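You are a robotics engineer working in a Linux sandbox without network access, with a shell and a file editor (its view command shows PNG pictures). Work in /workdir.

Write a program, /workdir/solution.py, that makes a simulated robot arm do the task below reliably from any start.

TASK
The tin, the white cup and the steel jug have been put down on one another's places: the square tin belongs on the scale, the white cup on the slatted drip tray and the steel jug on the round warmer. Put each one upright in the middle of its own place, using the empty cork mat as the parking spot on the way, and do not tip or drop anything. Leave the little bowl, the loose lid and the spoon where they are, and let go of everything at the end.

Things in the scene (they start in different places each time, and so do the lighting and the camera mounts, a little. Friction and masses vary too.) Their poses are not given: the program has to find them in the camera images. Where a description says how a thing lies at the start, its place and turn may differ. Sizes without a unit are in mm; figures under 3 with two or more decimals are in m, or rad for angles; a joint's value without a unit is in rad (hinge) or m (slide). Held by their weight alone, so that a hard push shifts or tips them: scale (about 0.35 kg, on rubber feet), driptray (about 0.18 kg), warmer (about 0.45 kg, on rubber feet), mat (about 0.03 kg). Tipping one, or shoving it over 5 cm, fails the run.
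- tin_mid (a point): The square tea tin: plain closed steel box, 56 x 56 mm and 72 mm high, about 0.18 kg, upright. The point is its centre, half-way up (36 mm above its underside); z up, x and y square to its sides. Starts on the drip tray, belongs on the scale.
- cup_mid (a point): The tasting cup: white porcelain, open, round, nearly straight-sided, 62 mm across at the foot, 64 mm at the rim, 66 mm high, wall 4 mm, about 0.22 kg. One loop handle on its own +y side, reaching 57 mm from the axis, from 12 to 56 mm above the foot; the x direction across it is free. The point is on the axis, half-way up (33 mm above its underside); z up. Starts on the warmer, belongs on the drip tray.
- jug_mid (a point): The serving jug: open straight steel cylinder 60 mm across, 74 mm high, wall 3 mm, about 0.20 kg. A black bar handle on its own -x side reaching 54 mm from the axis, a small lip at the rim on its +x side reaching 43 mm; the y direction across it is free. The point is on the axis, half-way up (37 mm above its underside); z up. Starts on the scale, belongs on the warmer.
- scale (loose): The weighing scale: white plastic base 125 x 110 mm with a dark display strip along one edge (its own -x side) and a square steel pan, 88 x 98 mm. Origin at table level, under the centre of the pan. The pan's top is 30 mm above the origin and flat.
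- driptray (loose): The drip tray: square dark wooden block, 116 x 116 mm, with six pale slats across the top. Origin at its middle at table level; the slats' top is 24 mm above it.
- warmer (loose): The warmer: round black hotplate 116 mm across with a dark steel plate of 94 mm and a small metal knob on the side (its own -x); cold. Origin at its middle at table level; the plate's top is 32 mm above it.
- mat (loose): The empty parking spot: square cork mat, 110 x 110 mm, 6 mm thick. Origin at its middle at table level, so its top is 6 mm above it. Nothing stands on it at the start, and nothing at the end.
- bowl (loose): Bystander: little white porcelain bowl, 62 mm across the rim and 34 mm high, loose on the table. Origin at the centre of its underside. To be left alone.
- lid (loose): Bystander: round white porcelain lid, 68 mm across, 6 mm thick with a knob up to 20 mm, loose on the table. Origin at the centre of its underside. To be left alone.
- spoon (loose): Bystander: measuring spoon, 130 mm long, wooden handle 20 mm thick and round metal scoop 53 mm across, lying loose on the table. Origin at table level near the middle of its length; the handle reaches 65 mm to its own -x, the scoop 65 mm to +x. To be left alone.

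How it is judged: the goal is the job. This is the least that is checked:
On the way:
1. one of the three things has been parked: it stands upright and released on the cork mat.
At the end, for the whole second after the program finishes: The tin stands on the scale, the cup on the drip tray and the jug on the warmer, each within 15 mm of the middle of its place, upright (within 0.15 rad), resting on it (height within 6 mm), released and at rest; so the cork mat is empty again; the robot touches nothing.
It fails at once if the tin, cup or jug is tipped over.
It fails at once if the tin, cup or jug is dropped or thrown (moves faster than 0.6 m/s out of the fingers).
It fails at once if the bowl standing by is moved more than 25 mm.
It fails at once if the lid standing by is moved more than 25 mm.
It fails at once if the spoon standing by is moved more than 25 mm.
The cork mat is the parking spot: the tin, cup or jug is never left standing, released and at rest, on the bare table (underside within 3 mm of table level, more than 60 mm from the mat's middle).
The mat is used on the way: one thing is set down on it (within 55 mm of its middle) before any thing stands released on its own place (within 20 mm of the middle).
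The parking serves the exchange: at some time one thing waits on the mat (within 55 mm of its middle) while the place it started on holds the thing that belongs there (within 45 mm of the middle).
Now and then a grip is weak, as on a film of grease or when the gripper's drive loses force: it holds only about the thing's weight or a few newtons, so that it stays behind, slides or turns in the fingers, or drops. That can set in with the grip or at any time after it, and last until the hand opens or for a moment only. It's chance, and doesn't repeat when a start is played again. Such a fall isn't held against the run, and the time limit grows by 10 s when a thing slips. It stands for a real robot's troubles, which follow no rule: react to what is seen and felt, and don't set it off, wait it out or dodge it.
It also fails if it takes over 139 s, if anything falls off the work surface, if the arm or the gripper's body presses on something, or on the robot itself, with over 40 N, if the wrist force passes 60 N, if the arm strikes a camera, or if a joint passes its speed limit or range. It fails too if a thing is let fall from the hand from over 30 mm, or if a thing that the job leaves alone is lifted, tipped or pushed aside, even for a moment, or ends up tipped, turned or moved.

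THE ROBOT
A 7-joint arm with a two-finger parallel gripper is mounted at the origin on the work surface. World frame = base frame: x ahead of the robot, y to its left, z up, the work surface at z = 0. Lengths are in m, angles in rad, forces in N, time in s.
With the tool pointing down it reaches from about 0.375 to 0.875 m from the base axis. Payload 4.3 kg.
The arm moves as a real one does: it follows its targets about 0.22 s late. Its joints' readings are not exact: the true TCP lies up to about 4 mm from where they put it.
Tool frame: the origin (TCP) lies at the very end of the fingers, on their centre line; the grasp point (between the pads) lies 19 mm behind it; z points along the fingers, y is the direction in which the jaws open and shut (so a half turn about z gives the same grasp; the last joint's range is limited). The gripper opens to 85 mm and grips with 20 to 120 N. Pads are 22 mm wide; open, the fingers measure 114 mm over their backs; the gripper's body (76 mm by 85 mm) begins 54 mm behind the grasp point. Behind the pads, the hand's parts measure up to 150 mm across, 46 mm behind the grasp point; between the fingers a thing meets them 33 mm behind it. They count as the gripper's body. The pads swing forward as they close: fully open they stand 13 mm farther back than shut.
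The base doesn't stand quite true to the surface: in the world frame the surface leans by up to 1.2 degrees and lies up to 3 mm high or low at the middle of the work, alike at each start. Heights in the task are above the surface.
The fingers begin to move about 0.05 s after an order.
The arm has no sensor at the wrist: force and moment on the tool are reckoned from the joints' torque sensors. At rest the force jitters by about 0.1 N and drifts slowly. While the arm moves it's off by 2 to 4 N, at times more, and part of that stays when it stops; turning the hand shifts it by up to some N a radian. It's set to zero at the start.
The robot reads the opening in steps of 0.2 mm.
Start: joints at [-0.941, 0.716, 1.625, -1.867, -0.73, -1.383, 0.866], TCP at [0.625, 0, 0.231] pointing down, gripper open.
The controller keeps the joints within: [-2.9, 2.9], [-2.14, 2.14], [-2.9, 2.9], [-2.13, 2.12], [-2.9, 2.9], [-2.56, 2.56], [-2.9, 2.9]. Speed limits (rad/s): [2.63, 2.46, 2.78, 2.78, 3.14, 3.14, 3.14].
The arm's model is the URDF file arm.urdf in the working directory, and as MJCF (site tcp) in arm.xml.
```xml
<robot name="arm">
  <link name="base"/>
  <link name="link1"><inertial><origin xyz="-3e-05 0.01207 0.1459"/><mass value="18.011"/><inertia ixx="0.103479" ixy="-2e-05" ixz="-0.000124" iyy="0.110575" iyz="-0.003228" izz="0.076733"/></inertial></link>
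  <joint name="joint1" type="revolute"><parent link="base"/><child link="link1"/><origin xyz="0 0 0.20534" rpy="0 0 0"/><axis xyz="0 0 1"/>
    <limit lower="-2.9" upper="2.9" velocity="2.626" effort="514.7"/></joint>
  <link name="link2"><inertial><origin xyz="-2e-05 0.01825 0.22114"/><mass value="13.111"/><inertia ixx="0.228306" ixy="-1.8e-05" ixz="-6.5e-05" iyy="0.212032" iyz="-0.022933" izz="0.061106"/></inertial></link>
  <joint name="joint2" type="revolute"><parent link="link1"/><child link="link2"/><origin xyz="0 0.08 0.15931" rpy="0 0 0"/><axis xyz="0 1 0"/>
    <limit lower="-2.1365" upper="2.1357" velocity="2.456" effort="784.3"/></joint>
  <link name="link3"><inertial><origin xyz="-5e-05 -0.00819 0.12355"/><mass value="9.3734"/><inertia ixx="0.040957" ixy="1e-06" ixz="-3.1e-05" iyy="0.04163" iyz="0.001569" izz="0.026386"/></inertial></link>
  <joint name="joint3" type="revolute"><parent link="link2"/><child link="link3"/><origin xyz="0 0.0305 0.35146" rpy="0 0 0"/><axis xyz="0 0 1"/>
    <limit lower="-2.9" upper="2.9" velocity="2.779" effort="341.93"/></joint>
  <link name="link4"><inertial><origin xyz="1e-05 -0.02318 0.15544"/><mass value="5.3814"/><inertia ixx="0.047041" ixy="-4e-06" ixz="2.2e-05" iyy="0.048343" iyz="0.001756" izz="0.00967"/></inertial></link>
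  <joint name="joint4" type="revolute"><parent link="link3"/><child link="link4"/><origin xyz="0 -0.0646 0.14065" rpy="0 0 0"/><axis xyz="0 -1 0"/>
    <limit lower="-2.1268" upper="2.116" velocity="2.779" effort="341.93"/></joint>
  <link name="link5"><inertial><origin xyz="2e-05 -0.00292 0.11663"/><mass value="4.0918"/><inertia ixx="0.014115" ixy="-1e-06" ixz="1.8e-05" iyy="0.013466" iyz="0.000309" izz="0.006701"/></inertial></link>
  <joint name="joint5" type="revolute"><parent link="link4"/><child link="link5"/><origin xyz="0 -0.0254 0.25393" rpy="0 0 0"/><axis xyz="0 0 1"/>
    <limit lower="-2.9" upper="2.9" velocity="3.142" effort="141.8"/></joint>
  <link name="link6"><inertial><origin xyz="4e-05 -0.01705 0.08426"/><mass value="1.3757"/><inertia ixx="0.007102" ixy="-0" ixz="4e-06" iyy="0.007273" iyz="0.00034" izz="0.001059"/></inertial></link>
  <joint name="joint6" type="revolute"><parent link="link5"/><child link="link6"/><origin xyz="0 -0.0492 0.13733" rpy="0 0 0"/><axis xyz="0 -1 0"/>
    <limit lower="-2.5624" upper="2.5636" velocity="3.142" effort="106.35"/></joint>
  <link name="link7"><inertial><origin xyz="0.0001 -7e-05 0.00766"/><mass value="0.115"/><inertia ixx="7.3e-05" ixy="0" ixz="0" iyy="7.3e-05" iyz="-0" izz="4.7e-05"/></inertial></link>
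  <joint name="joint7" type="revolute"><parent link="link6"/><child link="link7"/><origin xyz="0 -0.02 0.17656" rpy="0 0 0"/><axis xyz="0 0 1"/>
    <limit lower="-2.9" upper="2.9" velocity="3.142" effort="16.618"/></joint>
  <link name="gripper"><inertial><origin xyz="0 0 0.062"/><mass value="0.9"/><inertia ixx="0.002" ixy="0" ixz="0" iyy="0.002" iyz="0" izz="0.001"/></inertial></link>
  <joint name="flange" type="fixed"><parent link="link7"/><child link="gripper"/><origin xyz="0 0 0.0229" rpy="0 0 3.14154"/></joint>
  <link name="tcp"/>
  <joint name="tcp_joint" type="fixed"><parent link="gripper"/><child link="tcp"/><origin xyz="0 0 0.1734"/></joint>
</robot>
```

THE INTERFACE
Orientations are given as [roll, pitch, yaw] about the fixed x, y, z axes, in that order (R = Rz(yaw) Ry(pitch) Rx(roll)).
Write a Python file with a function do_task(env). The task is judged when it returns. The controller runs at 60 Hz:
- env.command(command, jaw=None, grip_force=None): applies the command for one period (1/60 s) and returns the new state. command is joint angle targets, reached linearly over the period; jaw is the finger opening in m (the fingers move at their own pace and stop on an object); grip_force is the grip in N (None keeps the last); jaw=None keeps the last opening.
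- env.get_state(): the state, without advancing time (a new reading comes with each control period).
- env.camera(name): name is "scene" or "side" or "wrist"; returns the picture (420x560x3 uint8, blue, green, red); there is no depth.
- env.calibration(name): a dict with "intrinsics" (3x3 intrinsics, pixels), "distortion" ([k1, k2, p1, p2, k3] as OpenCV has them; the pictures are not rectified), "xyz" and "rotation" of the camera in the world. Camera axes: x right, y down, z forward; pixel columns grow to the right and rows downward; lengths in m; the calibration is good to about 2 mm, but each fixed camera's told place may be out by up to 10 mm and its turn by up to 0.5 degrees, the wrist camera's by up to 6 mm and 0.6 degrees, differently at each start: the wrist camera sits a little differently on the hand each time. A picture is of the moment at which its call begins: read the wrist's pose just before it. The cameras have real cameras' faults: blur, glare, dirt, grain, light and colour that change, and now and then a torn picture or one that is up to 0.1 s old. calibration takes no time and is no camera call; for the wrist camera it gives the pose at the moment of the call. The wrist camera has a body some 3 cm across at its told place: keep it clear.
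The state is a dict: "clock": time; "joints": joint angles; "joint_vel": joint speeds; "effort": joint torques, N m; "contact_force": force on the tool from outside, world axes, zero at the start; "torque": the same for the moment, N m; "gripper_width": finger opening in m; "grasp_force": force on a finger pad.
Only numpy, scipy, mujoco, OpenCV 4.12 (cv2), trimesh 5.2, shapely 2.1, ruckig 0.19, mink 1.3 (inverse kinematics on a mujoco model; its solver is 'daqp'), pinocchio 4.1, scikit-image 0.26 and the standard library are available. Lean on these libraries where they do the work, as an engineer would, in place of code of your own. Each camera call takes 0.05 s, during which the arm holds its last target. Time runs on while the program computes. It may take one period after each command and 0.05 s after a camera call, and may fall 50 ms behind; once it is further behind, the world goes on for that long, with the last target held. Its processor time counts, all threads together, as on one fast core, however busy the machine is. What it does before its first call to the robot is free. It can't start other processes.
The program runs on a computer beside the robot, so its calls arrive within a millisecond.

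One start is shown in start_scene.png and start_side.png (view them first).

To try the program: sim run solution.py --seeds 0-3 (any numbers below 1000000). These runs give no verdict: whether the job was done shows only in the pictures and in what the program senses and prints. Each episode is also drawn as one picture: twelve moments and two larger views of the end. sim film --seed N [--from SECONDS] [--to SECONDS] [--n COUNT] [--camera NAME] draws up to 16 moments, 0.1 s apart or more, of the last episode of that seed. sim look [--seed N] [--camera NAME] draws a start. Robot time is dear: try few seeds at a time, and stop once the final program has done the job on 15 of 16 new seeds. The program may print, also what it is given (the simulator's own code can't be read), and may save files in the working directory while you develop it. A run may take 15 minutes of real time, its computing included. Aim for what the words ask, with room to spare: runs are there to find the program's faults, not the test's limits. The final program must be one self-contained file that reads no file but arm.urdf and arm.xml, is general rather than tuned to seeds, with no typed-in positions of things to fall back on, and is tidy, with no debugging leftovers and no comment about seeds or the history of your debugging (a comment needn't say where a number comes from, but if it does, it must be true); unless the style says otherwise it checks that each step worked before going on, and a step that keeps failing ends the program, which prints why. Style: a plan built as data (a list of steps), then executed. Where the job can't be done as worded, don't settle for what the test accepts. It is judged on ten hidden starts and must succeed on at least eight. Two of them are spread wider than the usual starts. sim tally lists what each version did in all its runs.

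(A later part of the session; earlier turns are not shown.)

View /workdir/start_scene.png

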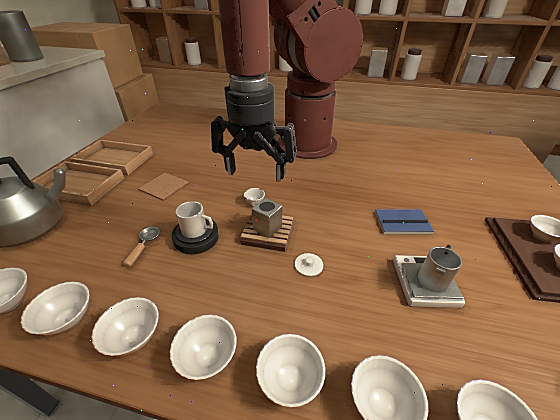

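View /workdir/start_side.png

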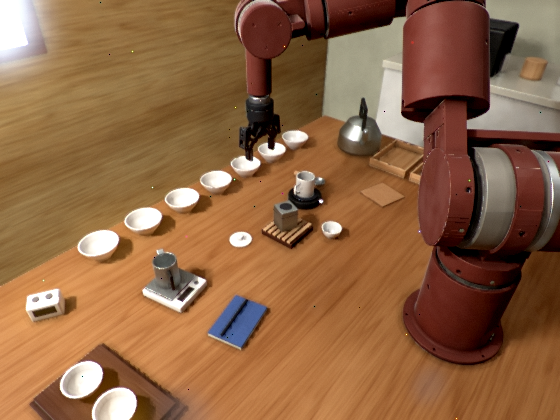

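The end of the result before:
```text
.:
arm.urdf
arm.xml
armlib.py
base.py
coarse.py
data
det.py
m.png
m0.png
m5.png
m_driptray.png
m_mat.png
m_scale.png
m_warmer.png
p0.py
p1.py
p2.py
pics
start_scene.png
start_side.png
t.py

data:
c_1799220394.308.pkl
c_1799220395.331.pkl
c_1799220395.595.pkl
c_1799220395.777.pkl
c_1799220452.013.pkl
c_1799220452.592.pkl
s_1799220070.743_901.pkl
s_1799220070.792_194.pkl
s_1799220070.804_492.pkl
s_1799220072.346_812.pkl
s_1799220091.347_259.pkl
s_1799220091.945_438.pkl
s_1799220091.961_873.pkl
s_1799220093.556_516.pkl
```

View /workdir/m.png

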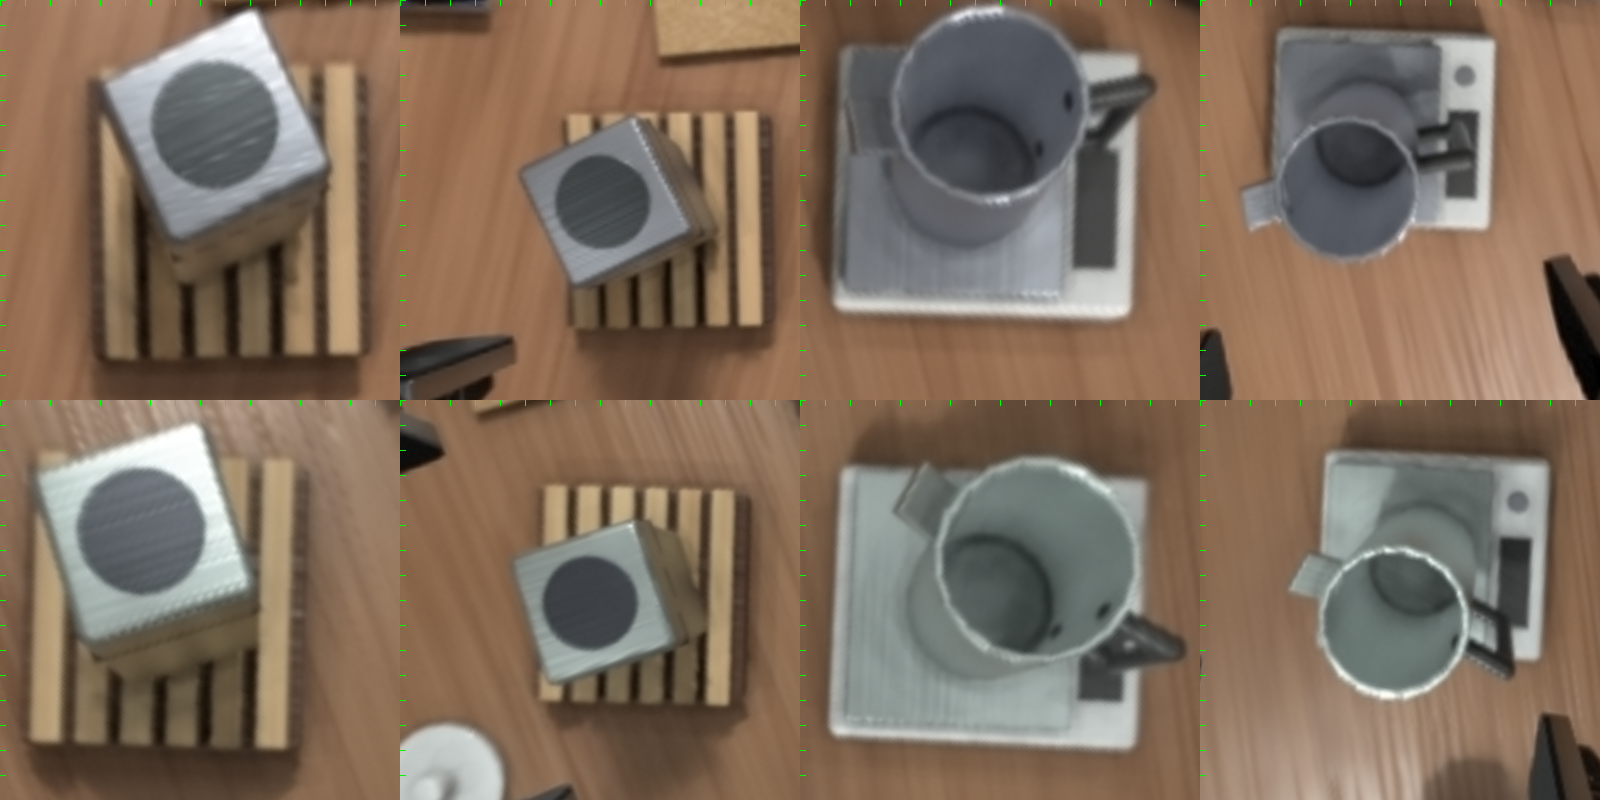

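```bash
cd /workdir; cat > solution.py <<'E'
"""Puts the tin, the cup and the jug on their own places, by way of the cork mat.

Everything is found with the wrist camera: its pictures are warped to top views
and matched against outlines of the known shapes. The same sightings calibrate
the camera's mount and the lean of the table. PLAN, at the end, lists the steps.
"""
from dataclasses import dataclass, replace

import cv2
import mink
import mujoco
import numpy as np
from ruckig import InputParameter, Ruckig, Trajectory
from scipy.ndimage import distance_transform_edt, gaussian_filter1d
from scipy.optimize import least_squares
from scipy.spatial.transform import Rotation
from skimage.graph import route_through_array

PERIOD = 1 / 60
SETTLE = 0.45                # s for the lagging arm to come to rest
ELBOW = -0.7                 # joint 3; with this the hand reaches closest to the base
REACH = (0.36, 0.80)         # distances from the base axis that this posture serves
TURN_RANGE = 1.9             # of the hand, either way from facing outwards
SURVEY = [(0.58, 0.0), (0.58, 0.55), (0.39, 0.6), (0.39, 0.0), (0.39, -0.6), (0.58, -0.55)]
SURVEY_HEIGHT = 0.27         # of the TCP at these (radius, bearing) viewpoints
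LOOK_HEIGHT = 0.16           # of the TCP for close looks and empty travel
CLEAR_ROWS = 243             # the open gripper hides the picture below this row

JAW_OPEN = 0.085
GRIP_FORCE = 40.0
GRIP_DEPTH = 0.042           # of the TCP below the top of the thing
CARRY_LOW = 0.075            # underside over the table, on a way round the other things
CARRY_HIGH = 0.150           # the same, where the way leads over them
PASSING_GAP = 0.13           # from centre to centre, handles and fingers allowed for
TOUCH_FORCE = 5.0
BUMP_FORCE = 15.0
CENTRED = 0.008              # a thing farther than this from the middle is put down again
ATTEMPTS = 4


class Setback(Exception):
    """A step went wrong in a way that another attempt may put right."""


class Failure(Exception):
    """The job cannot go on."""


# ---------------------------------------------------------------- what things look like
# Points and directions in the table plane are complex numbers, x + iy.

def circle(radius):
    normals = np.exp(2j * np.pi * np.arange(72) / 72)
    return radius * normals, normals


def box(length, width, centre=0j, sides=(1, 1j, -1, -1j)):
    """Points and outward normals along a rectangle's sides."""
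    along = np.linspace(-0.9, 0.9, 24)
    unit = np.concatenate([side * (1 + 1j * along) for side in sides])
    points = centre + (unit.real * length + 1j * unit.imag * width) / 2
    return points, np.repeat(np.array(sides, complex), len(along))


def bar(start, end, width):
    """The long sides of a bar that lies on the x axis."""
    return box(abs(end - start), width, (start + end) / 2, sides=(1j, -1j))


def joined(*shapes):
    return tuple(np.concatenate(parts) for parts in zip(*shapes))


def rim(inner, outer):
    return joined(circle(outer), (circle(inner)[0], -circle(inner)[1]))


def patch(inner, outer):
    """Points that fill a ring, all with the direction of the x axis."""
    grid = np.arange(-outer, outer, 0.002) + 0.001
    points = (grid[:, None] + 1j * grid).ravel()
    points = points[(abs(points) >= inner) & (abs(points) <= outer)]
    return points, np.ones_like(points)


@dataclass(frozen=True)
class Cue:
    """A feature expected along a level shape; a negative weight expects its opposite."""
    feature: str
    height: float
    shape: tuple
    weight: float = 1.0


@dataclass(frozen=True)
class Model:
    top: float                # height of the top surface
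    period: float             # the turn after which it looks the same; 0 if round
    outline: tuple            # cues for the pose
    mark: tuple = ()          # cues for the centre of the top alone, whatever the turn
    overall: tuple = ()       # cues that tell a place from all else on the table
    width: float = 0.0        # across the jaws, which close along the model's y axis
    grip_period: float = np.pi


SLATS = joined(*[box(0.013, 0.116, 0.018 * (i - 2.5), sides=(1, -1)) for i in range(6)])
SLAT_ENDS = joined(*[box(0.010, 0.116, 0.018 * (i - 2.5), sides=(1j, -1j)) for i in range(6)])
TIN_DISC = Cue("light inside", 0.072, circle(0.019), -1.0)
CUP_RIM = (Cue("light inside", 0.066, rim(0.028, 0.032)), Cue("edge", 0.066, circle(0.032), 0.5))
JUG_RIM = (Cue("light inside", 0.074, rim(0.0268, 0.0302)), Cue("edge", 0.074, circle(0.030), 0.5))
SCALE_BASE = box(0.125, 0.110, -0.013)

THINGS = {
    "tin": Model(0.072, np.pi / 2, (TIN_DISC, Cue("edge", 0.072, box(0.054, 0.054), 0.6),
                                    Cue("grey inside", 0.072, box(0.054, 0.054), 0.4)),
                 mark=(TIN_DISC,), width=0.056, grip_period=np.pi / 2),
    "cup": Model(0.066, 2 * np.pi, (*CUP_RIM, Cue("light inside", 0.053, bar(0.036, 0.055, 0.008), 0.5)),
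                 mark=CUP_RIM, width=0.064),
    "jug": Model(0.074, 2 * np.pi, (*JUG_RIM, Cue("light inside", 0.064, bar(-0.052, -0.034, 0.008), -0.4),
                                    Cue("edge", 0.074, box(0.014, 0.018, 0.036, (1, 1j, -1j)), 0.3)),
                 mark=JUG_RIM, width=0.060),
}
PLACES = {
    "warmer": Model(0.032, 0, (Cue("grey inside", 0.020, circle(0.058)), Cue("edge", 0.020, circle(0.058))),
                    overall=(Cue("grey", 0.024, patch(0.036, 0.054)), Cue("dark", 0.024, patch(0.040, 0.054)),
                             Cue("blue", 0.024, patch(0, 0.05), -2.0))),
    "scale": Model(0.030, 2 * np.pi, (Cue("grey inside", 0.024, SCALE_BASE), Cue("edge", 0.024, SCALE_BASE),
                                      Cue("light inside", 0.024, box(0.018, 0.050, -0.056 + 0.013j), -0.7)),
                   overall=(Cue("grey", 0.024, patch(0, 0.05)), Cue("blue", 0.024, patch(0, 0.05), -2.0))),
    "driptray": Model(0.024, np.pi, (Cue("light inside", 0.024, SLATS), Cue("light inside", 0.024, SLAT_ENDS)),
                      overall=(Cue("edge", 0.024, patch(0.030, 0.052)), replace(TIN_DISC, height=0.096),
                               Cue("grey", 0.096, patch(0, 0.024), 0.5), Cue("grey", 0.024, patch(0.046, 0.056), -1.0))),
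    "mat": Model(0.006, np.pi / 2, (Cue("edge", 0.006, box(0.110, 0.110)),),
                 overall=(Cue("busy", 0.006, patch(0, 0.045), -1.0), Cue("grey", 0.006, patch(0, 0.05), -1.0))),
}
STARTS_ON = {"tin": "driptray", "cup": "warmer", "jug": "scale"}
TURN_ORDER = {"light inside": 1, "grey inside": 1, "edge": 2}   # how a feature turns with the shape


# ---------------------------------------------------------------- seeing

@dataclass(frozen=True)
class Pose:
    xy: complex
    yaw: float = 0.0
    level: float = 0.0        # of the underside, above the table
    score: float = 0.0


class View:
    """One wrist picture, as log brightness and two log colour ratios relative to the table's."""

    def __init__(self, picture, calibration):
        self.intrinsics = np.asarray(calibration["intrinsics"])
        self.position = np.asarray(calibration["xyz"])
        self.rotation = Rotation.from_euler("xyz", calibration["rotation"]).as_matrix()
        picture = cv2.undistort(picture, self.intrinsics, np.asarray(calibration["distortion"]))
        blue, green, red = cv2.split(np.log(cv2.GaussianBlur(picture.astype(np.float32), (0, 0), 0.6) + 12))
        light = (blue + green + red) / 3
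        self.channels = cv2.merge([light, 2.5 * (red - blue), 2.5 * (green - light)])
        self.channels -= np.median(self.channels[:CLEAR_ROWS:4, ::4], axis=(0, 1))

    def project(self, xy, z, mount):
        """Pixels of world points, with the camera shifted and turned by `mount`."""
        rotation = self.rotation @ cv2.Rodrigues(mount[3:])[0]
        points = np.stack([np.real(xy), np.imag(xy), z], -1) - self.position - self.rotation @ mount[:3]
        pixels = points @ (rotation @ self.intrinsics.T)
        return pixels[..., :2] / np.maximum(pixels[..., 2:], 1e-3)

    def distance(self, xy):
        return abs(xy - complex(*self.position[:2]))


class Calibration:
    """The wrist camera's mounting error and the table's plane, fitted to sightings of landmarks."""
    MIDDLE = 0.55
    SPREAD = np.array([0.003] * 3 + [0.006] * 3 + [0.002, 0.015, 0.015])

    def __init__(self):
        self.mount = np.zeros(6)
        self.plane = np.zeros(3)

    def table(self, xy):
        return self.plane[0] + self.plane[1] * (np.real(xy) - self.MIDDLE) + self.plane[2] * np.imag(xy)

    def fit(self, landmarks):
        """Bundle adjustment. A landmark is (xy, height above the table, [(view, pixel), ...])."""
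        def residuals(values):
            self.mount, self.plane = values[:6], values[6:9]
            errors = [values[:9] / self.SPREAD]
            for xy, (_, height, sightings) in zip(values[9::2] + 1j * values[10::2], landmarks):
                z = self.table(xy) + height
                errors += [(view.project(xy, z, self.mount) - pixel) / 0.8 for view, pixel in sightings]
            return np.concatenate(errors)

        start = np.r_[self.mount, self.plane, np.ravel([(xy.real, xy.imag) for xy, _, _ in landmarks])]
        result = least_squares(residuals, start, loss="soft_l1", x_scale=0.005, max_nfev=25, ftol=1e-4)
        return float(np.median(abs(residuals(result.x)[9:]))) * 0.8


class TopView:
    """Features of several views on level planes, and a search for shapes in them."""
    MARGIN = 0.096            # room for the largest shape round each centre searched

    def __init__(self, calibration, views, centre, reach, cell, rows=None):
        """Searches centres up to `reach` (x + iy) from `centre`, in the pictures' first `rows`."""
        self.calibration, self.views, self.cell, self.rows = calibration, views, cell, rows
        self.pad = round(self.MARGIN / cell)
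        nx, ny = (round(half / cell) + self.pad for half in (reach.real, reach.imag))
        self.grid = centre + cell * (np.arange(-nx, nx + 1)[:, None] + 1j * np.arange(-ny, ny + 1))
        self.centres = self.inner(self.grid)
        self.layers = {}

    def inner(self, image):
        return image[self.pad:-self.pad, self.pad:-self.pad]

    def layer(self, height):
        key = round(height, 4)
        if key not in self.layers:
            z = self.calibration.table(self.grid) + height
            sums, total = {}, 1e-6
            for view in self.views:
                u, v = cv2.split(view.project(self.grid, z, self.calibration.mount).astype(np.float32))
                rows, columns = view.channels.shape[:2]
                seen = (u > 3) & (u < columns - 4) & (v > 3) & (v < (self.rows or rows - 4))
                weight = seen / (1 + (view.distance(self.grid).astype(np.float32) / 0.15) ** 2) ** 2
                warped = cv2.remap(view.channels, u, v, cv2.INTER_LINEAR, borderMode=cv2.BORDER_REPLICATE)
                for name, feature in self.features(warped).items():
                    sums[name] = sums.get(name, 0) + weight * feature
                total = total + weight
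            self.layers[key] = {name: (value / total).astype(np.complex64) for name, value in sums.items()}
        return self.layers[key]

    def features(self, warped):
        """Each feature saturates near 1, so that glare and deep shadow count no more than a clean edge."""
        per_mm = 1 / (8000 * self.cell)
        slope = per_mm * (cv2.Sobel(warped, cv2.CV_32F, 0, 1) + 1j * cv2.Sobel(warped, cv2.CV_32F, 1, 0))
        light, warmth = slope[..., 0], slope[..., 1]
        squares = light ** 2 + warmth ** 2 + slope[..., 2] ** 2
        strength = abs(squares)
        coolness = -warped[..., 1] / 0.9
        return {
            "light inside": -light / (abs(light) + 0.03),
            "grey inside": warmth / (abs(warmth) + 0.05),
            "edge": squares / (strength + (0.02 if self.cell > 0.002 else 0.06) ** 2),
            "busy": strength / (strength + 0.03 ** 2),
            "grey": np.clip(coolness, 0, 1),
            "blue": np.clip(coolness - 2.0, 0, 1),
            "dark": np.clip(-2 * warped[..., 0], -1, 1),
        }

    def agreement(self, cue, level, yaw):
        """How well the cue is met, for every centre."""
        points, normals = cue.shape
        turn = np.exp(1j * yaw)
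        points = points * turn / self.cell
        cells = np.rint([points.real, points.imag]).astype(int)
        half = abs(cells).max()
        kernel = np.zeros((2 * half + 1,) * 2, np.complex64)
        np.add.at(kernel, tuple(cells + half), (normals * turn) ** TURN_ORDER.get(cue.feature, 0))
        cut = self.pad - half
        feature = self.layer(level + cue.height)[cue.feature][cut:-cut, cut:-cut]
        feature, kernel = (cv2.merge([part.real, part.imag]) for part in (feature, kernel))
        return cv2.matchTemplate(feature, kernel, cv2.TM_CCORR) * (cue.weight / len(points))

    def find(self, cues, level=0.0, yaws=(0.0,), allowed=True):
        """The best pose; its score is 1 if every cue is met in full."""
        steady = [cue for cue in cues if cue.feature not in TURN_ORDER]
        turning = [cue for cue in cues if cue.feature in TURN_ORDER]
        base = sum(self.agreement(cue, level, 0.0) for cue in steady) - 100.0 * np.logical_not(allowed)
        scores = np.array([base + sum(self.agreement(cue, level, yaw) for cue in turning) for yaw in yaws])
        best = np.unravel_index(scores.argmax(), scores.shape)
        _, dx, dy = (peak_offset(scores, best, axis) for axis in range(3))
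        return Pose(self.centres[best[1:]] + self.cell * complex(dx, dy), yaws[best[0]], level,
                    float(scores[best]) / sum(abs(cue.weight) for cue in cues))


def peak_offset(scores, peak, axis):
    """Where between its neighbours a maximum lies, by a parabola."""
    if not 0 < peak[axis] < scores.shape[axis] - 1:
        return 0.0
    step = np.eye(scores.ndim, dtype=int)[axis]
    before, at, after = (scores[tuple(peak + k * step)] for k in (-1, 0, 1))
    return float(0.5 * (after - before) / (2 * at - before - after + 1e-9))


def turns(period, step):
    return np.arange(0, period, step) if period else np.zeros(1)


def square(half):
    return complex(half, half)


class Eyes:
    """Finds places and things in views."""
    SEEN = 0.25               # least score of something that is really there

    def __init__(self):
        self.calibration = Calibration()

    def overview(self, views):
        return TopView(self.calibration, views, 0.5 + 0j, 0.3 + 0.54j, 0.003, CLEAR_ROWS)

    def find_places(self, overview):
        radius = abs(overview.centres)
        allowed = (radius > REACH[0]) & (radius < REACH[1])
        places = {}
        for name, model in PLACES.items():
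            places[name] = overview.find(model.outline + model.overall, 0.0, turns(model.period, 0.13), allowed)
            allowed &= abs(overview.centres - places[name].xy) > 0.115
        return places

    def sightings(self, views, cues, pose, top):
        """The pixel of a shape's centre in each view that shows it well."""
        found = []
        for view in views:
            if view.distance(pose.xy) > view.position[2] - top:
                continue
            top_view = TopView(self.calibration, [view], pose.xy, square(0.03), 0.0012, CLEAR_ROWS)
            seen = top_view.find(cues, pose.level, [pose.yaw])
            z = self.calibration.table(seen.xy) + pose.level + top
            pixel = view.project(seen.xy, z, self.calibration.mount)
            if seen.score > self.SEEN and 25 < pixel[1] < CLEAR_ROWS - 20:
                found.append((view, pixel))
        return found

    def calibrate(self, views, things, mat):
        """Returns the median error left, in pixels."""
        shapes = [(THINGS[name].mark, pose, THINGS[name].top) for name, pose in things.items()]
        shapes.append((PLACES["mat"].outline, mat, PLACES["mat"].top))
        landmarks = [(pose.xy, pose.level + top, self.sightings(views, cues, pose, top)) for cues, pose, top in shapes]
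        landmarks = [landmark for landmark in landmarks if len(landmark[2]) > 1]
        return self.calibration.fit(landmarks) if landmarks else np.inf

    def place(self, views, name, rough):
        model = PLACES[name]
        top_view = TopView(self.calibration, views, rough.xy, square(0.03), 0.0015)
        pose = top_view.find(model.outline, 0.0, turns(model.period, 0.08))
        return top_view.find(model.outline, 0.0, pose.yaw + np.linspace(-0.06, 0.06, 7))

    def thing(self, views, name, rough):
        model = THINGS[name]
        pose = TopView(self.calibration, views, rough.xy, square(0.03), 0.001).find(model.mark, rough.level)
        top_view = TopView(self.calibration, views, pose.xy, square(0.002), 0.001)
        return top_view.find(model.outline, rough.level, turns(model.period, 0.04))

    def thing_in_hand(self, view, name, expected):
        """Follows the thing's top down from where it should be, in case it has slid."""
        top_view = TopView(self.calibration, [view], expected.xy, square(0.005), 0.001)
        levels = expected.level + np.arange(-0.042, 0.01, 0.003)
        return max((top_view.find(THINGS[name].mark, level) for level in levels), key=lambda pose: pose.score)

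    def stray_thing(self, views, name, near, levels, others):
        """The best match for the thing standing upright anywhere round `near`."""
        top_view = TopView(self.calibration, views, near, square(0.15), 0.0012)
        allowed = np.all([abs(top_view.centres - other) > 0.04 for other in others], axis=0)
        return max((top_view.find(THINGS[name].mark, level, allowed=allowed) for level in levels),
                   key=lambda pose: pose.score)


# ---------------------------------------------------------------- moving

def timing(length, speed, acceleration):
    """Distances along a path at each control period, jerk-limited from rest to rest."""
    limits, trajectory = InputParameter(1), Trajectory(1)
    limits.target_position = [length]
    limits.max_velocity, limits.max_acceleration, limits.max_jerk = [speed], [acceleration], [7 * acceleration]
    Ruckig(1).calculate(limits, trajectory)
    times = np.arange(PERIOD, trajectory.duration + PERIOD, PERIOD)
    return [trajectory.at_time(min(time, trajectory.duration))[0][0] for time in times]


class Robot:
    """The arm with its hand pointing down. A target is (x, y, z, yaw, joint 3)."""
    METRIC = np.array([1, 1, 1, 0.22, 0.28])    # metres of path that a unit of each counts for

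    def __init__(self, env):
        self.model = mujoco.MjModel.from_xml_path("arm.xml")
        self.data = mujoco.MjData(self.model)
        self.hand_task = mink.FrameTask("tcp", "site", 1.0, 0.5, lm_damping=1e-6)
        self.elbow_task = mink.PostureTask(self.model, cost=[0, 0, 0.05, 0, 0, 0, 0])
        self.limits = [mink.ConfigurationLimit(self.model, min_distance_from_limits=0.02)]
        self.env = env
        self.state = env.get_state()
        self.configuration = mink.Configuration(self.model, np.array(self.state["joints"]))
        self.target = self.measured()

    def measured(self):
        self.data.qpos[:] = self.state["joints"]
        mujoco.mj_kinematics(self.model, self.data)
        axes = self.data.site("tcp").xmat
        return np.r_[self.data.site("tcp").xpos, np.arctan2(axes[3], axes[0]), self.state["joints"][2]]

    @property
    def xy(self):
        return complex(*self.target[:2])

    @property
    def yaw(self):
        return self.target[3]

    @property
    def width(self):
        return self.state["gripper_width"]

    @property
    def lift_force(self):
        return self.state["contact_force"][2]

    def step(self, target, **gripper):
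        down = mink.SO3.from_rpy_radians(np.pi, 0, target[3])
        self.hand_task.set_target(mink.SE3.from_rotation_and_translation(down, target[:3]))
        self.elbow_task.set_target(np.full(7, target[4]))
        for _ in range(2):
            velocity = mink.solve_ik(self.configuration, [self.hand_task, self.elbow_task], PERIOD, "daqp",
                                     damping=1e-8, limits=self.limits)
            self.configuration.integrate_inplace(velocity, PERIOD)
        self.target = target
        self.state = self.env.command(self.configuration.q, **gripper)

    def hold(self, seconds, until=lambda: False):
        """Returns whether `until` came true."""
        for _ in range(round(seconds / PERIOD)):
            self.step(self.target)
            if until():
                return True
        return False

    def follow(self, xys, z, yaw, speed, acceleration=1.2, until=lambda: False):
        """Passes through `xys` while going evenly to `z` and `yaw`. Returns whether `until` cut it short."""
        path = np.linspace(self.target, np.r_[0, 0, z, yaw, ELBOW], len(xys))
        path[:, 0], path[:, 1] = np.real(xys), np.imag(xys)
        lengths = np.r_[0, np.cumsum(np.linalg.norm(np.diff(path, axis=0) * self.METRIC, axis=1))]
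        for distance in timing(lengths[-1], speed, acceleration):
            self.step(np.array([np.interp(distance, lengths, column) for column in path.T]))
            if until():
                return True
        return False

    def swing(self, xy, z, yaw, speed=0.45):
        """Goes there on an arc about the base, which never cuts inside the arm's reach."""
        self.follow(np.exp(np.linspace(np.log(self.xy), np.log(xy), 40)), z, yaw, speed)

    def go_to_height(self, z, speed=0.25, acceleration=1.0, until=lambda: False):
        return self.follow([self.xy, self.xy], z, self.yaw, speed, acceleration, until)

    def stop_here(self):
        """Takes back the lead that the target has over the lagging arm's height."""
        self.step(np.r_[self.target[:2], self.measured()[2], self.target[3:]])

    def jaws(self, opening):
        """Moves the fingers and waits for them to stop."""
        self.step(self.target, jaw=opening, grip_force=GRIP_FORCE)
        self.hold(0.15)
        for _ in range(20):
            before = self.width
            self.hold(0.1)
            if abs(self.width - before) < 0.0005:
                break

    def view(self, settle=SETTLE):
        self.hold(settle)
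        calibration = self.env.calibration("wrist")
        return View(self.env.camera("wrist"), calibration)


class Floor:
    """Chooses ways over the table, round standing things and, where it can, clear of all else."""
    STRIDE = 3

    def __init__(self, overview):
        layer = overview.layer(0.024)
        clutter = overview.inner((layer["grey"].real > 0.7) | (layer["busy"].real > 0.8))
        clutter = cv2.morphologyEx(clutter.astype(np.uint8), cv2.MORPH_OPEN, np.ones((3, 3)))
        every = np.s_[::self.STRIDE, ::self.STRIDE]
        self.grid = overview.centres[every]
        self.room = distance_transform_edt(clutter == 0, overview.cell)[every]

    def route(self, start, goal, standing, places):
        """Returns the way, and whether it passes all standing things at a safe distance."""
        def crowding(distance, wanted):
            return np.clip(1 - distance / wanted, 0, 1)

        cost = 1 + 8 * crowding(self.room, 0.06)
        for xy in places:
            cost += 12 * crowding(abs(self.grid - xy), 0.12)
        for xy in standing:
            cost += 400 * crowding(abs(self.grid - xy), PASSING_GAP + 0.02)
        cost += 1000 * ((abs(self.grid) < REACH[0] + 0.01) | (abs(self.grid) > REACH[1] - 0.02))
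        ends = [np.unravel_index(abs(self.grid - xy).argmin(), self.grid.shape) for xy in (start, goal)]
        cells, _ = route_through_array(cost, *ends)
        way = np.r_[[start] * 12, self.grid[tuple(np.transpose(cells))][1:-1], [goal] * 12]
        way = gaussian_filter1d(way, 2.5, mode="nearest")
        return way, all(abs(way - xy).min() > PASSING_GAP for xy in standing)


# ---------------------------------------------------------------- the job

class Job:
    """What is known about the scene, and the steps that a plan is made of."""

    def __init__(self, env):
        self.eyes = Eyes()
        self.robot = Robot(env)
        self.table = self.eyes.calibration.table
        self.survey_views = []
        self.floor = None
        self.places = {}
        self.things = {}

    def say(self, text):
        print(f"{self.robot.state['clock']:6.1f} s  {text}")

    def survey(self):
        """Finds the four places from above, and with them roughly the three things."""
        self.survey_views = []
        for radius, bearing in SURVEY:
            self.robot.swing(radius * np.exp(1j * bearing), SURVEY_HEIGHT, bearing)
            self.survey_views.append(self.robot.view())
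        overview = self.eyes.overview(self.survey_views)
        self.places = self.eyes.find_places(overview)
        self.floor = Floor(overview)
        for name, pose in self.places.items():
            self.say(f"{name} at {pose.xy:.3f}, score {pose.score:.2f}")
            if pose.score < 0.08:
                raise Setback(f"the {name} was not found")
        self.things = {name: Pose(self.places[place].xy, level=PLACES[place].top) for name, place in STARTS_ON.items()}

    def calibrate(self, name):
        """Turning the hand over a thing shows how the camera sits on it."""
        views = self.look_at(self.things[name].xy, (-1.4, 0.0, 1.4))
        error = self.eyes.calibrate(self.survey_views + views, self.things, self.places["mat"])
        self.say(f"calibrated to {error:.2f} px")
        if error > 1.5:
            raise Setback("the views do not agree with one another")

    def move(self, name, place):
        """Takes a thing from wherever it stands to the middle of a place."""
        self.find(name)
        if self.offset(name, place) > CENTRED:
            try:
                self.grasp(name)
                self.carry(name, place)
                self.set_down(name, place)
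            finally:
                self.let_go()
            self.find(name)
        offset = self.offset(name, place)
        if offset > CENTRED:
            raise Setback(f"the {name} stands {1000 * offset:.0f} mm from the middle of the {place}")
        self.say(f"the {name} stands on the {place}, {1000 * offset:.1f} mm from its middle")

    def withdraw(self):
        self.robot.go_to_height(SURVEY_HEIGHT)
        self.robot.hold(SETTLE)

    def offset(self, name, place):
        return abs(self.things[name].xy - self.places[place].xy)

    def look_at(self, xy, hand_turns):
        """Close views from above, with the hand turned by these angles from facing outwards."""
        if self.robot.yaw > np.angle(self.robot.xy):
            hand_turns = hand_turns[::-1]
        views = []
        for turn in hand_turns:
            self.robot.swing(xy, self.table(xy) + LOOK_HEIGHT, np.angle(xy) + turn)
            views.append(self.robot.view())
        return views

    def place_under(self, xy):
        name = min(self.places, key=lambda place: abs(self.places[place].xy - xy))
        return name if abs(self.places[name].xy - xy) < 0.06 else None

    def find(self, name):
        """Measures a thing and the place under it; looks farther if it is not where expected."""
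        rough = self.things[name]
        views = self.look_at(rough.xy, (-0.8, 0.8))
        pose = self.eyes.thing(views, name, rough)
        if pose.score < Eyes.SEEN:
            others = [pose.xy for other, pose in self.things.items() if other != name]
            stray = self.eyes.stray_thing(views, name, rough.xy, (0.0, 0.006, 0.024, 0.031), others)
            pose = self.eyes.thing(views, name, stray)
        if pose.score < Eyes.SEEN:
            raise Setback(f"the {name} is not to be seen standing upright")
        self.things[name] = pose
        place = self.place_under(pose.xy)
        if place:
            seen = self.eyes.place(views, place, self.places[place])
            if seen.score > 0.15:
                self.places[place] = seen
            self.say(f"{name} {pose.xy:.4f} {pose.yaw:.2f} {pose.score:.2f} {place} {seen.xy:.4f} {seen.score:.2f}")

    def tcp_height(self, name, xy, level):
        """Where the TCP is when it holds the thing with its underside at `level`."""
        return self.table(xy) + level + THINGS[name].top - GRIP_DEPTH

    def holding(self, name):
        return abs(self.robot.width - THINGS[name].width) < 0.008

    def grasp(self, name):
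        robot, pose, period = self.robot, self.things[name], THINGS[name].grip_period
        outwards = np.angle(pose.xy)
        yaw = outwards + (pose.yaw - outwards + period / 2) % period - period / 2
        robot.swing(pose.xy, self.table(pose.xy) + pose.level + THINGS[name].top + 0.025, yaw)
        robot.hold(0.3)
        free = robot.lift_force

        def bumped():
            return robot.lift_force - free > BUMP_FORCE

        if robot.go_to_height(self.tcp_height(name, pose.xy, pose.level), 0.1, until=bumped) or robot.hold(0.3, bumped):
            robot.stop_here()
            raise Setback(f"the fingers met something on the way down to the {name}")
        robot.jaws(0.0)
        if not self.holding(name):
            raise Setback(f"the jaws closed to {1000 * robot.width:.0f} mm, which is not the {name}'s width")

    def slide(self, name):
        """How far the thing has slid down in the fingers, as the camera sees it."""
        view = self.robot.view(0.35)
        x, y, z = self.robot.measured()[:3]
        expected = Pose(complex(x, y), level=z - self.tcp_height(name, complex(x, y), 0.0))
        seen = self.eyes.thing_in_hand(view, name, expected)
        self.say(f"in hand {1000*(expected.level - seen.level):.0f} {1000*(seen.xy-expected.xy):.1f} {seen.score:.2f} w {self.robot.width:.4f}")
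        return expected.level - seen.level

    def carry(self, name, place):
        robot, goal = self.robot, self.places[place].xy
        standing = [pose.xy for other, pose in self.things.items() if other != name]
        way, clear = self.floor.route(robot.xy, goal, standing, [pose.xy for pose in self.places.values()])
        level = CARRY_LOW if clear else CARRY_HIGH
        yaw = np.clip(robot.yaw, np.angle(goal) - TURN_RANGE, np.angle(goal) + TURN_RANGE)

        def lost():
            return not self.holding(name)

        robot.go_to_height(self.tcp_height(name, robot.xy, level), 0.15, 0.6)
        self.slide(name)
        if lost():
            raise Setback(f"the {name} stayed behind")
        if robot.follow(way, self.tcp_height(name, goal, level), yaw, 0.25, 0.6, until=lost):
            self.things[name] = Pose(complex(*robot.measured()[:2]))
            raise Setback(f"the {name} slipped out of the fingers")
        self.things[name] = Pose(goal, level=PLACES[place].top)

    def set_down(self, name, place):
        """Lowers the thing until the arm feels it stand."""
        robot = self.robot
        nominal = self.tcp_height(name, robot.xy, PLACES[place].top)
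        slide = max(self.slide(name), 0.0)
        free = robot.lift_force
        touched = robot.go_to_height(nominal + slide + 0.008, 0.08, until=lambda: robot.lift_force - free > BUMP_FORCE)
        if not touched:
            touched = robot.go_to_height(nominal - 0.008, 0.012, until=lambda: robot.lift_force - free > TOUCH_FORCE)
        robot.stop_here()
        self.say(f"touched {touched} at {1000*(robot.measured()[2]-nominal):.1f}")
        robot.hold(0.15)

    def let_go(self):
        self.robot.jaws(JAW_OPEN)
        self.robot.go_to_height(self.table(self.robot.xy) + LOOK_HEIGHT)


PLAN = [
    (Job.survey,),
    (Job.calibrate, "tin"),
    (Job.move, "tin", "mat"),
    (Job.move, "cup", "driptray"),
    (Job.move, "jug", "warmer"),
    (Job.move, "tin", "scale"),
    (Job.withdraw,),
]


def run_step(job, action, *arguments):
    title = " ".join((action.__name__, *arguments))
    for attempt in range(1, ATTEMPTS + 1):
        try:
            return action(job, *arguments)
        except Setback as setback:
            reason = setback
            job.say(f"{title}, attempt {attempt}: {reason}")
    raise Failure(f"'{title}' failed {ATTEMPTS} times, last because {reason}")


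def do_task(env):
    job = Job(env)
    try:
        for step in PLAN:
            run_step(job, *step)
        job.say("done")
    except Failure as failure:
        job.say(f"giving up: {failure}")
E
cat > off.py <<'E'
import pickle,glob,time,sys
from solution import *
np.set_printoptions(precision=1,suppress=True,linewidth=200)
for f in sorted(glob.glob('data/c_*')):
    sh,o=pickle.load(open(f,'rb'));V={}
    for s in sh: V.setdefault(s['tag'],[]).append(View(s['img'],s['cal']))
    e=Eyes();t=time.process_time();ov=e.overview(V['survey']);P=e.find_places(ov);Floor(ov);print('survey',time.process_time()-t)
    al=(abs(ov.centres)>.36)&(abs(ov.centres)<.8)
    for n,p in P.items():
        m=PLACES[n];al&=abs(ov.centres-p.xy)>.115;q=ov.find(m.outline+m.overall,0,turns(m.period,.13),al);print(f'  {n} {p.xy:.3f} {p.yaw:.2f} {p.score:.2f} next {q.score:.2f} {q.xy:.2f}')
    T={n:Pose(P[p].xy,level=PLACES[p].top) for n,p in STARTS_ON.items()}
    t=time.process_time();err=e.calibrate(V['survey']+V['driptray'],T,P['mat']);c=e.calibration
    print('cal',round(err,2),c.mount*1e3,c.plane*1e3,time.process_time()-t)
    for n,p in STARTS_ON.items():
        t=time.process_time();a=e.thing(V[p][::2],n,T[n]);b=e.place(V[p][::2],p,P[p]);t=time.process_time()-t
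        print(f'  {n} {a.xy:.4f} {a.yaw:.2f} {a.score:.2f} | {p} {1e3*(b.xy-a.xy):.1f} {b.yaw:.2f} {b.score:.2f} t={t:.2f}',*[f'[{1e3*(q.xy-a.xy):.1f} {q.yaw:.2f} {q.score:.2f}]' for q in [e.thing([v],n,T[n]) for v in V[p]]])
    b=e.place(V['mat'][::2],'mat',P['mat']);print(f'  mat {1e3*(b.xy-P["mat"].xy):.1f} {b.score:.2f}', 'false',[round(e.thing(V['mat'][::2],n,Pose(b.xy,level=.006)).score,2) for n in THINGS])
E
OMP_NUM_THREADS=1 python off.py
```

```text
survey 3.776444388
  warmer 0.515-0.314j 0.00 0.50 next 0.33 0.66-0.21j
  scale 0.667-0.219j 5.98 0.47 next 0.29 0.58+0.21j
  driptray 0.587+0.198j 0.26 0.34 next 0.13 0.65+0.04j
  mat 0.590+0.357j 0.39 0.23 next 0.10 0.50-0.48j
cal 0.17 [ 2.3 -3.1 -3.3 -2.5  3.7  5.7] [-0.7 -3.5 10. ] 0.2716545530000012
  tin 0.5872+0.1968j 0.72 0.84 | driptray 6.3-3.4j 0.28 0.58 t=0.29 [-0.0+0.4j 0.68 0.86] [-0.0-0.2j 0.72 0.84] [-0.1-0.3j 0.72 0.83]
  cup 0.5133-0.3125j 1.24 0.77 | warmer 1.8-6.7j -0.02 0.64 t=0.56 [0.6+0.4j 1.24 0.79] [-0.1+0.2j 1.24 0.78] [-0.6-0.5j 1.24 0.78]
  jug 0.6706-0.2213j 6.28 0.53 | scale 1.7-1.8j 6.02 0.74 t=1.25 [0.2+0.3j 0.00 0.57] [-0.1-0.4j 6.20 0.46] [-0.1-0.0j 6.20 0.55]
  mat 5.1-2.9j 0.73 false [0.05, 0.15, 0.12]
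survey 3.3946731210000003
  warmer 0.428+0.132j 0.00 0.51 next 0.25 0.43-0.28j
  scale 0.446-0.284j 6.11 0.52 next 0.27 0.69+0.02j
  driptray 0.687+0.003j 2.73 0.36 next 0.13 0.46-0.08j
  mat 0.691+0.188j 1.43 0.21 next 0.08 0.48-0.50j
cal 0.11 [-1.4  0.4  1.1 -0.6 -6.7  2.5] [  0.4 -15.1   5.2] 0.23269535399999697
  tin 0.6888+0.0056j 1.48 0.80 | driptray -5.2+2.8j 2.72 0.54 t=0.40 [-1.6+0.6j 1.52 0.85] [-0.9-1.1j 1.48 0.85] [1.5-0.5j 1.48 0.85]
  cup 0.4329+0.1356j 2.40 0.66 | warmer -8.4-1.3j 0.02 0.67 t=0.80 [-1.8+0.7j 2.40 0.80] [-0.8-1.2j 2.40 0.79] [1.5-1.0j 2.40 0.80]
  jug 0.4413-0.2768j 5.64 0.48 | scale 6.2-2.9j 6.10 0.64 t=1.23 [-0.6+1.7j 5.68 0.73] [-1.0-0.6j 5.64 0.62] [0.4-1.5j 5.60 0.61]
  mat -3.4+4.0j 0.59 false [0.05, 0.12, 0.11]
survey 4.0041101080000026
  warmer 0.575+0.367j 0.00 0.48 next 0.25 0.58+0.19j
  scale 0.606+0.192j 5.98 0.49 next 0.32 0.48-0.17j
  driptray 0.482-0.186j 2.86 0.37 next 0.15 0.39-0.05j
  mat 0.528-0.001j 1.56 0.22 next 0.08 0.26-0.49j
cal 0.14 [-1.   0.2  2.  -2.4  5.3  2.4] [ 0.7  0.8 -0.2] 0.38621932299999884
  tin 0.4765-0.1891j 0.20 0.84 | driptray 4.4+4.4j 2.84 0.58 t=0.46 [-0.3-0.3j 0.20 0.86] [0.6-0.2j 0.20 0.85] [0.5+0.2j 0.24 0.84]
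  cup 0.5799+0.3694j 2.08 0.75 | warmer -8.1-6.3j 0.02 0.71 t=0.85 [-0.5+1.1j 2.12 0.75] [-0.9-0.5j 2.12 0.73] [0.6-0.9j 2.08 0.81]
  jug 0.6107+0.1959j 5.68 0.58 | scale -5.4-3.8j 6.04 0.70 t=1.56 [0.1+0.3j 5.72 0.63] [0.0-0.0j 5.68 0.57] [0.3-0.1j 5.68 0.58]
  mat -2.9-2.0j 0.78 false [0.08, 0.13, 0.1]
survey 4.1345681959999965
  warmer 0.649-0.159j 0.00 0.49 next 0.27 0.51+0.06j
  scale 0.523+0.053j 5.85 0.49 next 0.27 0.58-0.30j
  driptray 0.574-0.312j 2.86 0.36 next 0.13 0.39-0.12j
  mat 0.665+0.214j 0.26 0.17 next 0.08 0.49-0.49j
cal 0.09 [-1.2 -3.6 -3.2  1.6 -7.5  1. ] [ -0.6 -16.6   5.4] 0.3359544360000015
  tin 0.5851-0.3109j 0.92 0.83 | driptray -6.4+1.1j 2.84 0.61 t=0.39 [-0.6+0.1j 0.92 0.86] [-0.5-0.4j 0.96 0.85] [0.3-0.3j 0.92 0.82]
  cup 0.6557-0.1574j 1.68 0.77 | warmer -1.6+0.7j -0.06 0.65 t=0.74 [-0.5+0.3j 1.68 0.78] [-0.4-0.4j 1.68 0.78] [0.2-0.2j 1.68 0.76]
  jug 0.5284+0.0651j 5.48 0.56 | scale 1.0-5.5j 5.92 0.69 t=1.67 [-0.8+0.5j 5.52 0.67] [-0.5-0.6j 5.44 0.47] [-0.4-1.0j 5.44 0.59]
  mat 2.9+5.5j 0.65 false [0.05, 0.14, 0.11]
survey 4.2513802819999995
  warmer 0.424+0.139j 0.00 0.50 next 0.26 0.62-0.11j
  scale 0.633-0.111j 5.98 0.50 next 0.28 0.58-0.25j
  driptray 0.585-0.263j 2.99 0.35 next 0.13 0.42+0.53j
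  mat 0.590+0.271j 0.26 0.18 next 0.09 0.48+0.53j
cal 0.13 [ 3.7 -0.5  1.4  2.3  4.4  2.4] [  0.6 -10.9   7.2] 0.3302931740000048
  tin 0.5845-0.2651j 0.36 0.83 | driptray -2.5-6.2j 3.02 0.60 t=0.36 [-0.2-0.4j 0.36 0.84] [0.7+0.1j 0.36 0.83] [0.1+0.5j 0.36 0.84]
  cup 0.4254+0.1399j 2.20 0.78 | warmer 0.3-6.2j 0.06 0.63 t=0.80 [0.3+0.8j 2.20 0.77] [-0.3+0.3j 2.20 0.75] [-0.2-0.4j 2.20 0.79]
  jug 0.6339-0.1183j 0.00 0.59 | scale 0.1-1.1j 5.94 0.70 t=1.77 [0.3-0.4j 0.00 0.65] [0.1+0.1j 0.00 0.61] [-0.2+0.4j 0.00 0.56]
  mat 3.6-4.1j 0.59 false [0.06, 0.15, 0.1]
survey 3.4858635220000025
  warmer 0.393-0.373j 0.00 0.47 next 0.32 0.65-0.05j
  scale 0.676-0.029j 0.26 0.52 next 0.26 0.40+0.35j
  driptray 0.607+0.184j 0.00 0.28 next 0.13 0.45-0.08j
  mat 0.524+0.425j 0.00 0.24 next 0.08 0.42-0.49j
cal 0.17 [-0.3 -1.6  1.3 -1.7  0.6  2.7] [0.7 3.8 2.7] 0.28036254100000235
  tin 0.6073+0.1835j 0.64 0.72 | driptray -8.9+2.6j 0.16 0.53 t=0.48 [-2.2+0.4j 0.64 0.85] [-0.2-1.7j 0.64 0.83] [2.2-0.9j 0.68 0.82]
  cup 0.3936-0.3722j 0.64 0.55 | warmer -0.9+1.5j 0.00 0.60 t=0.83 [-0.5+1.9j 0.64 0.76] [-2.3-0.7j 0.64 0.79] [0.6-2.9j 0.68 0.76]
  jug 0.6705-0.0236j 6.00 0.44 | scale 8.1-4.1j 0.30 0.65 t=1.17 [-0.1+0.1j 6.04 0.70] [1.2-1.7j 6.04 0.62] [4.0-0.7j 6.00 0.44]
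  mat -1.0-1.3j 0.55 false [0.11, 0.14, 0.1]
```

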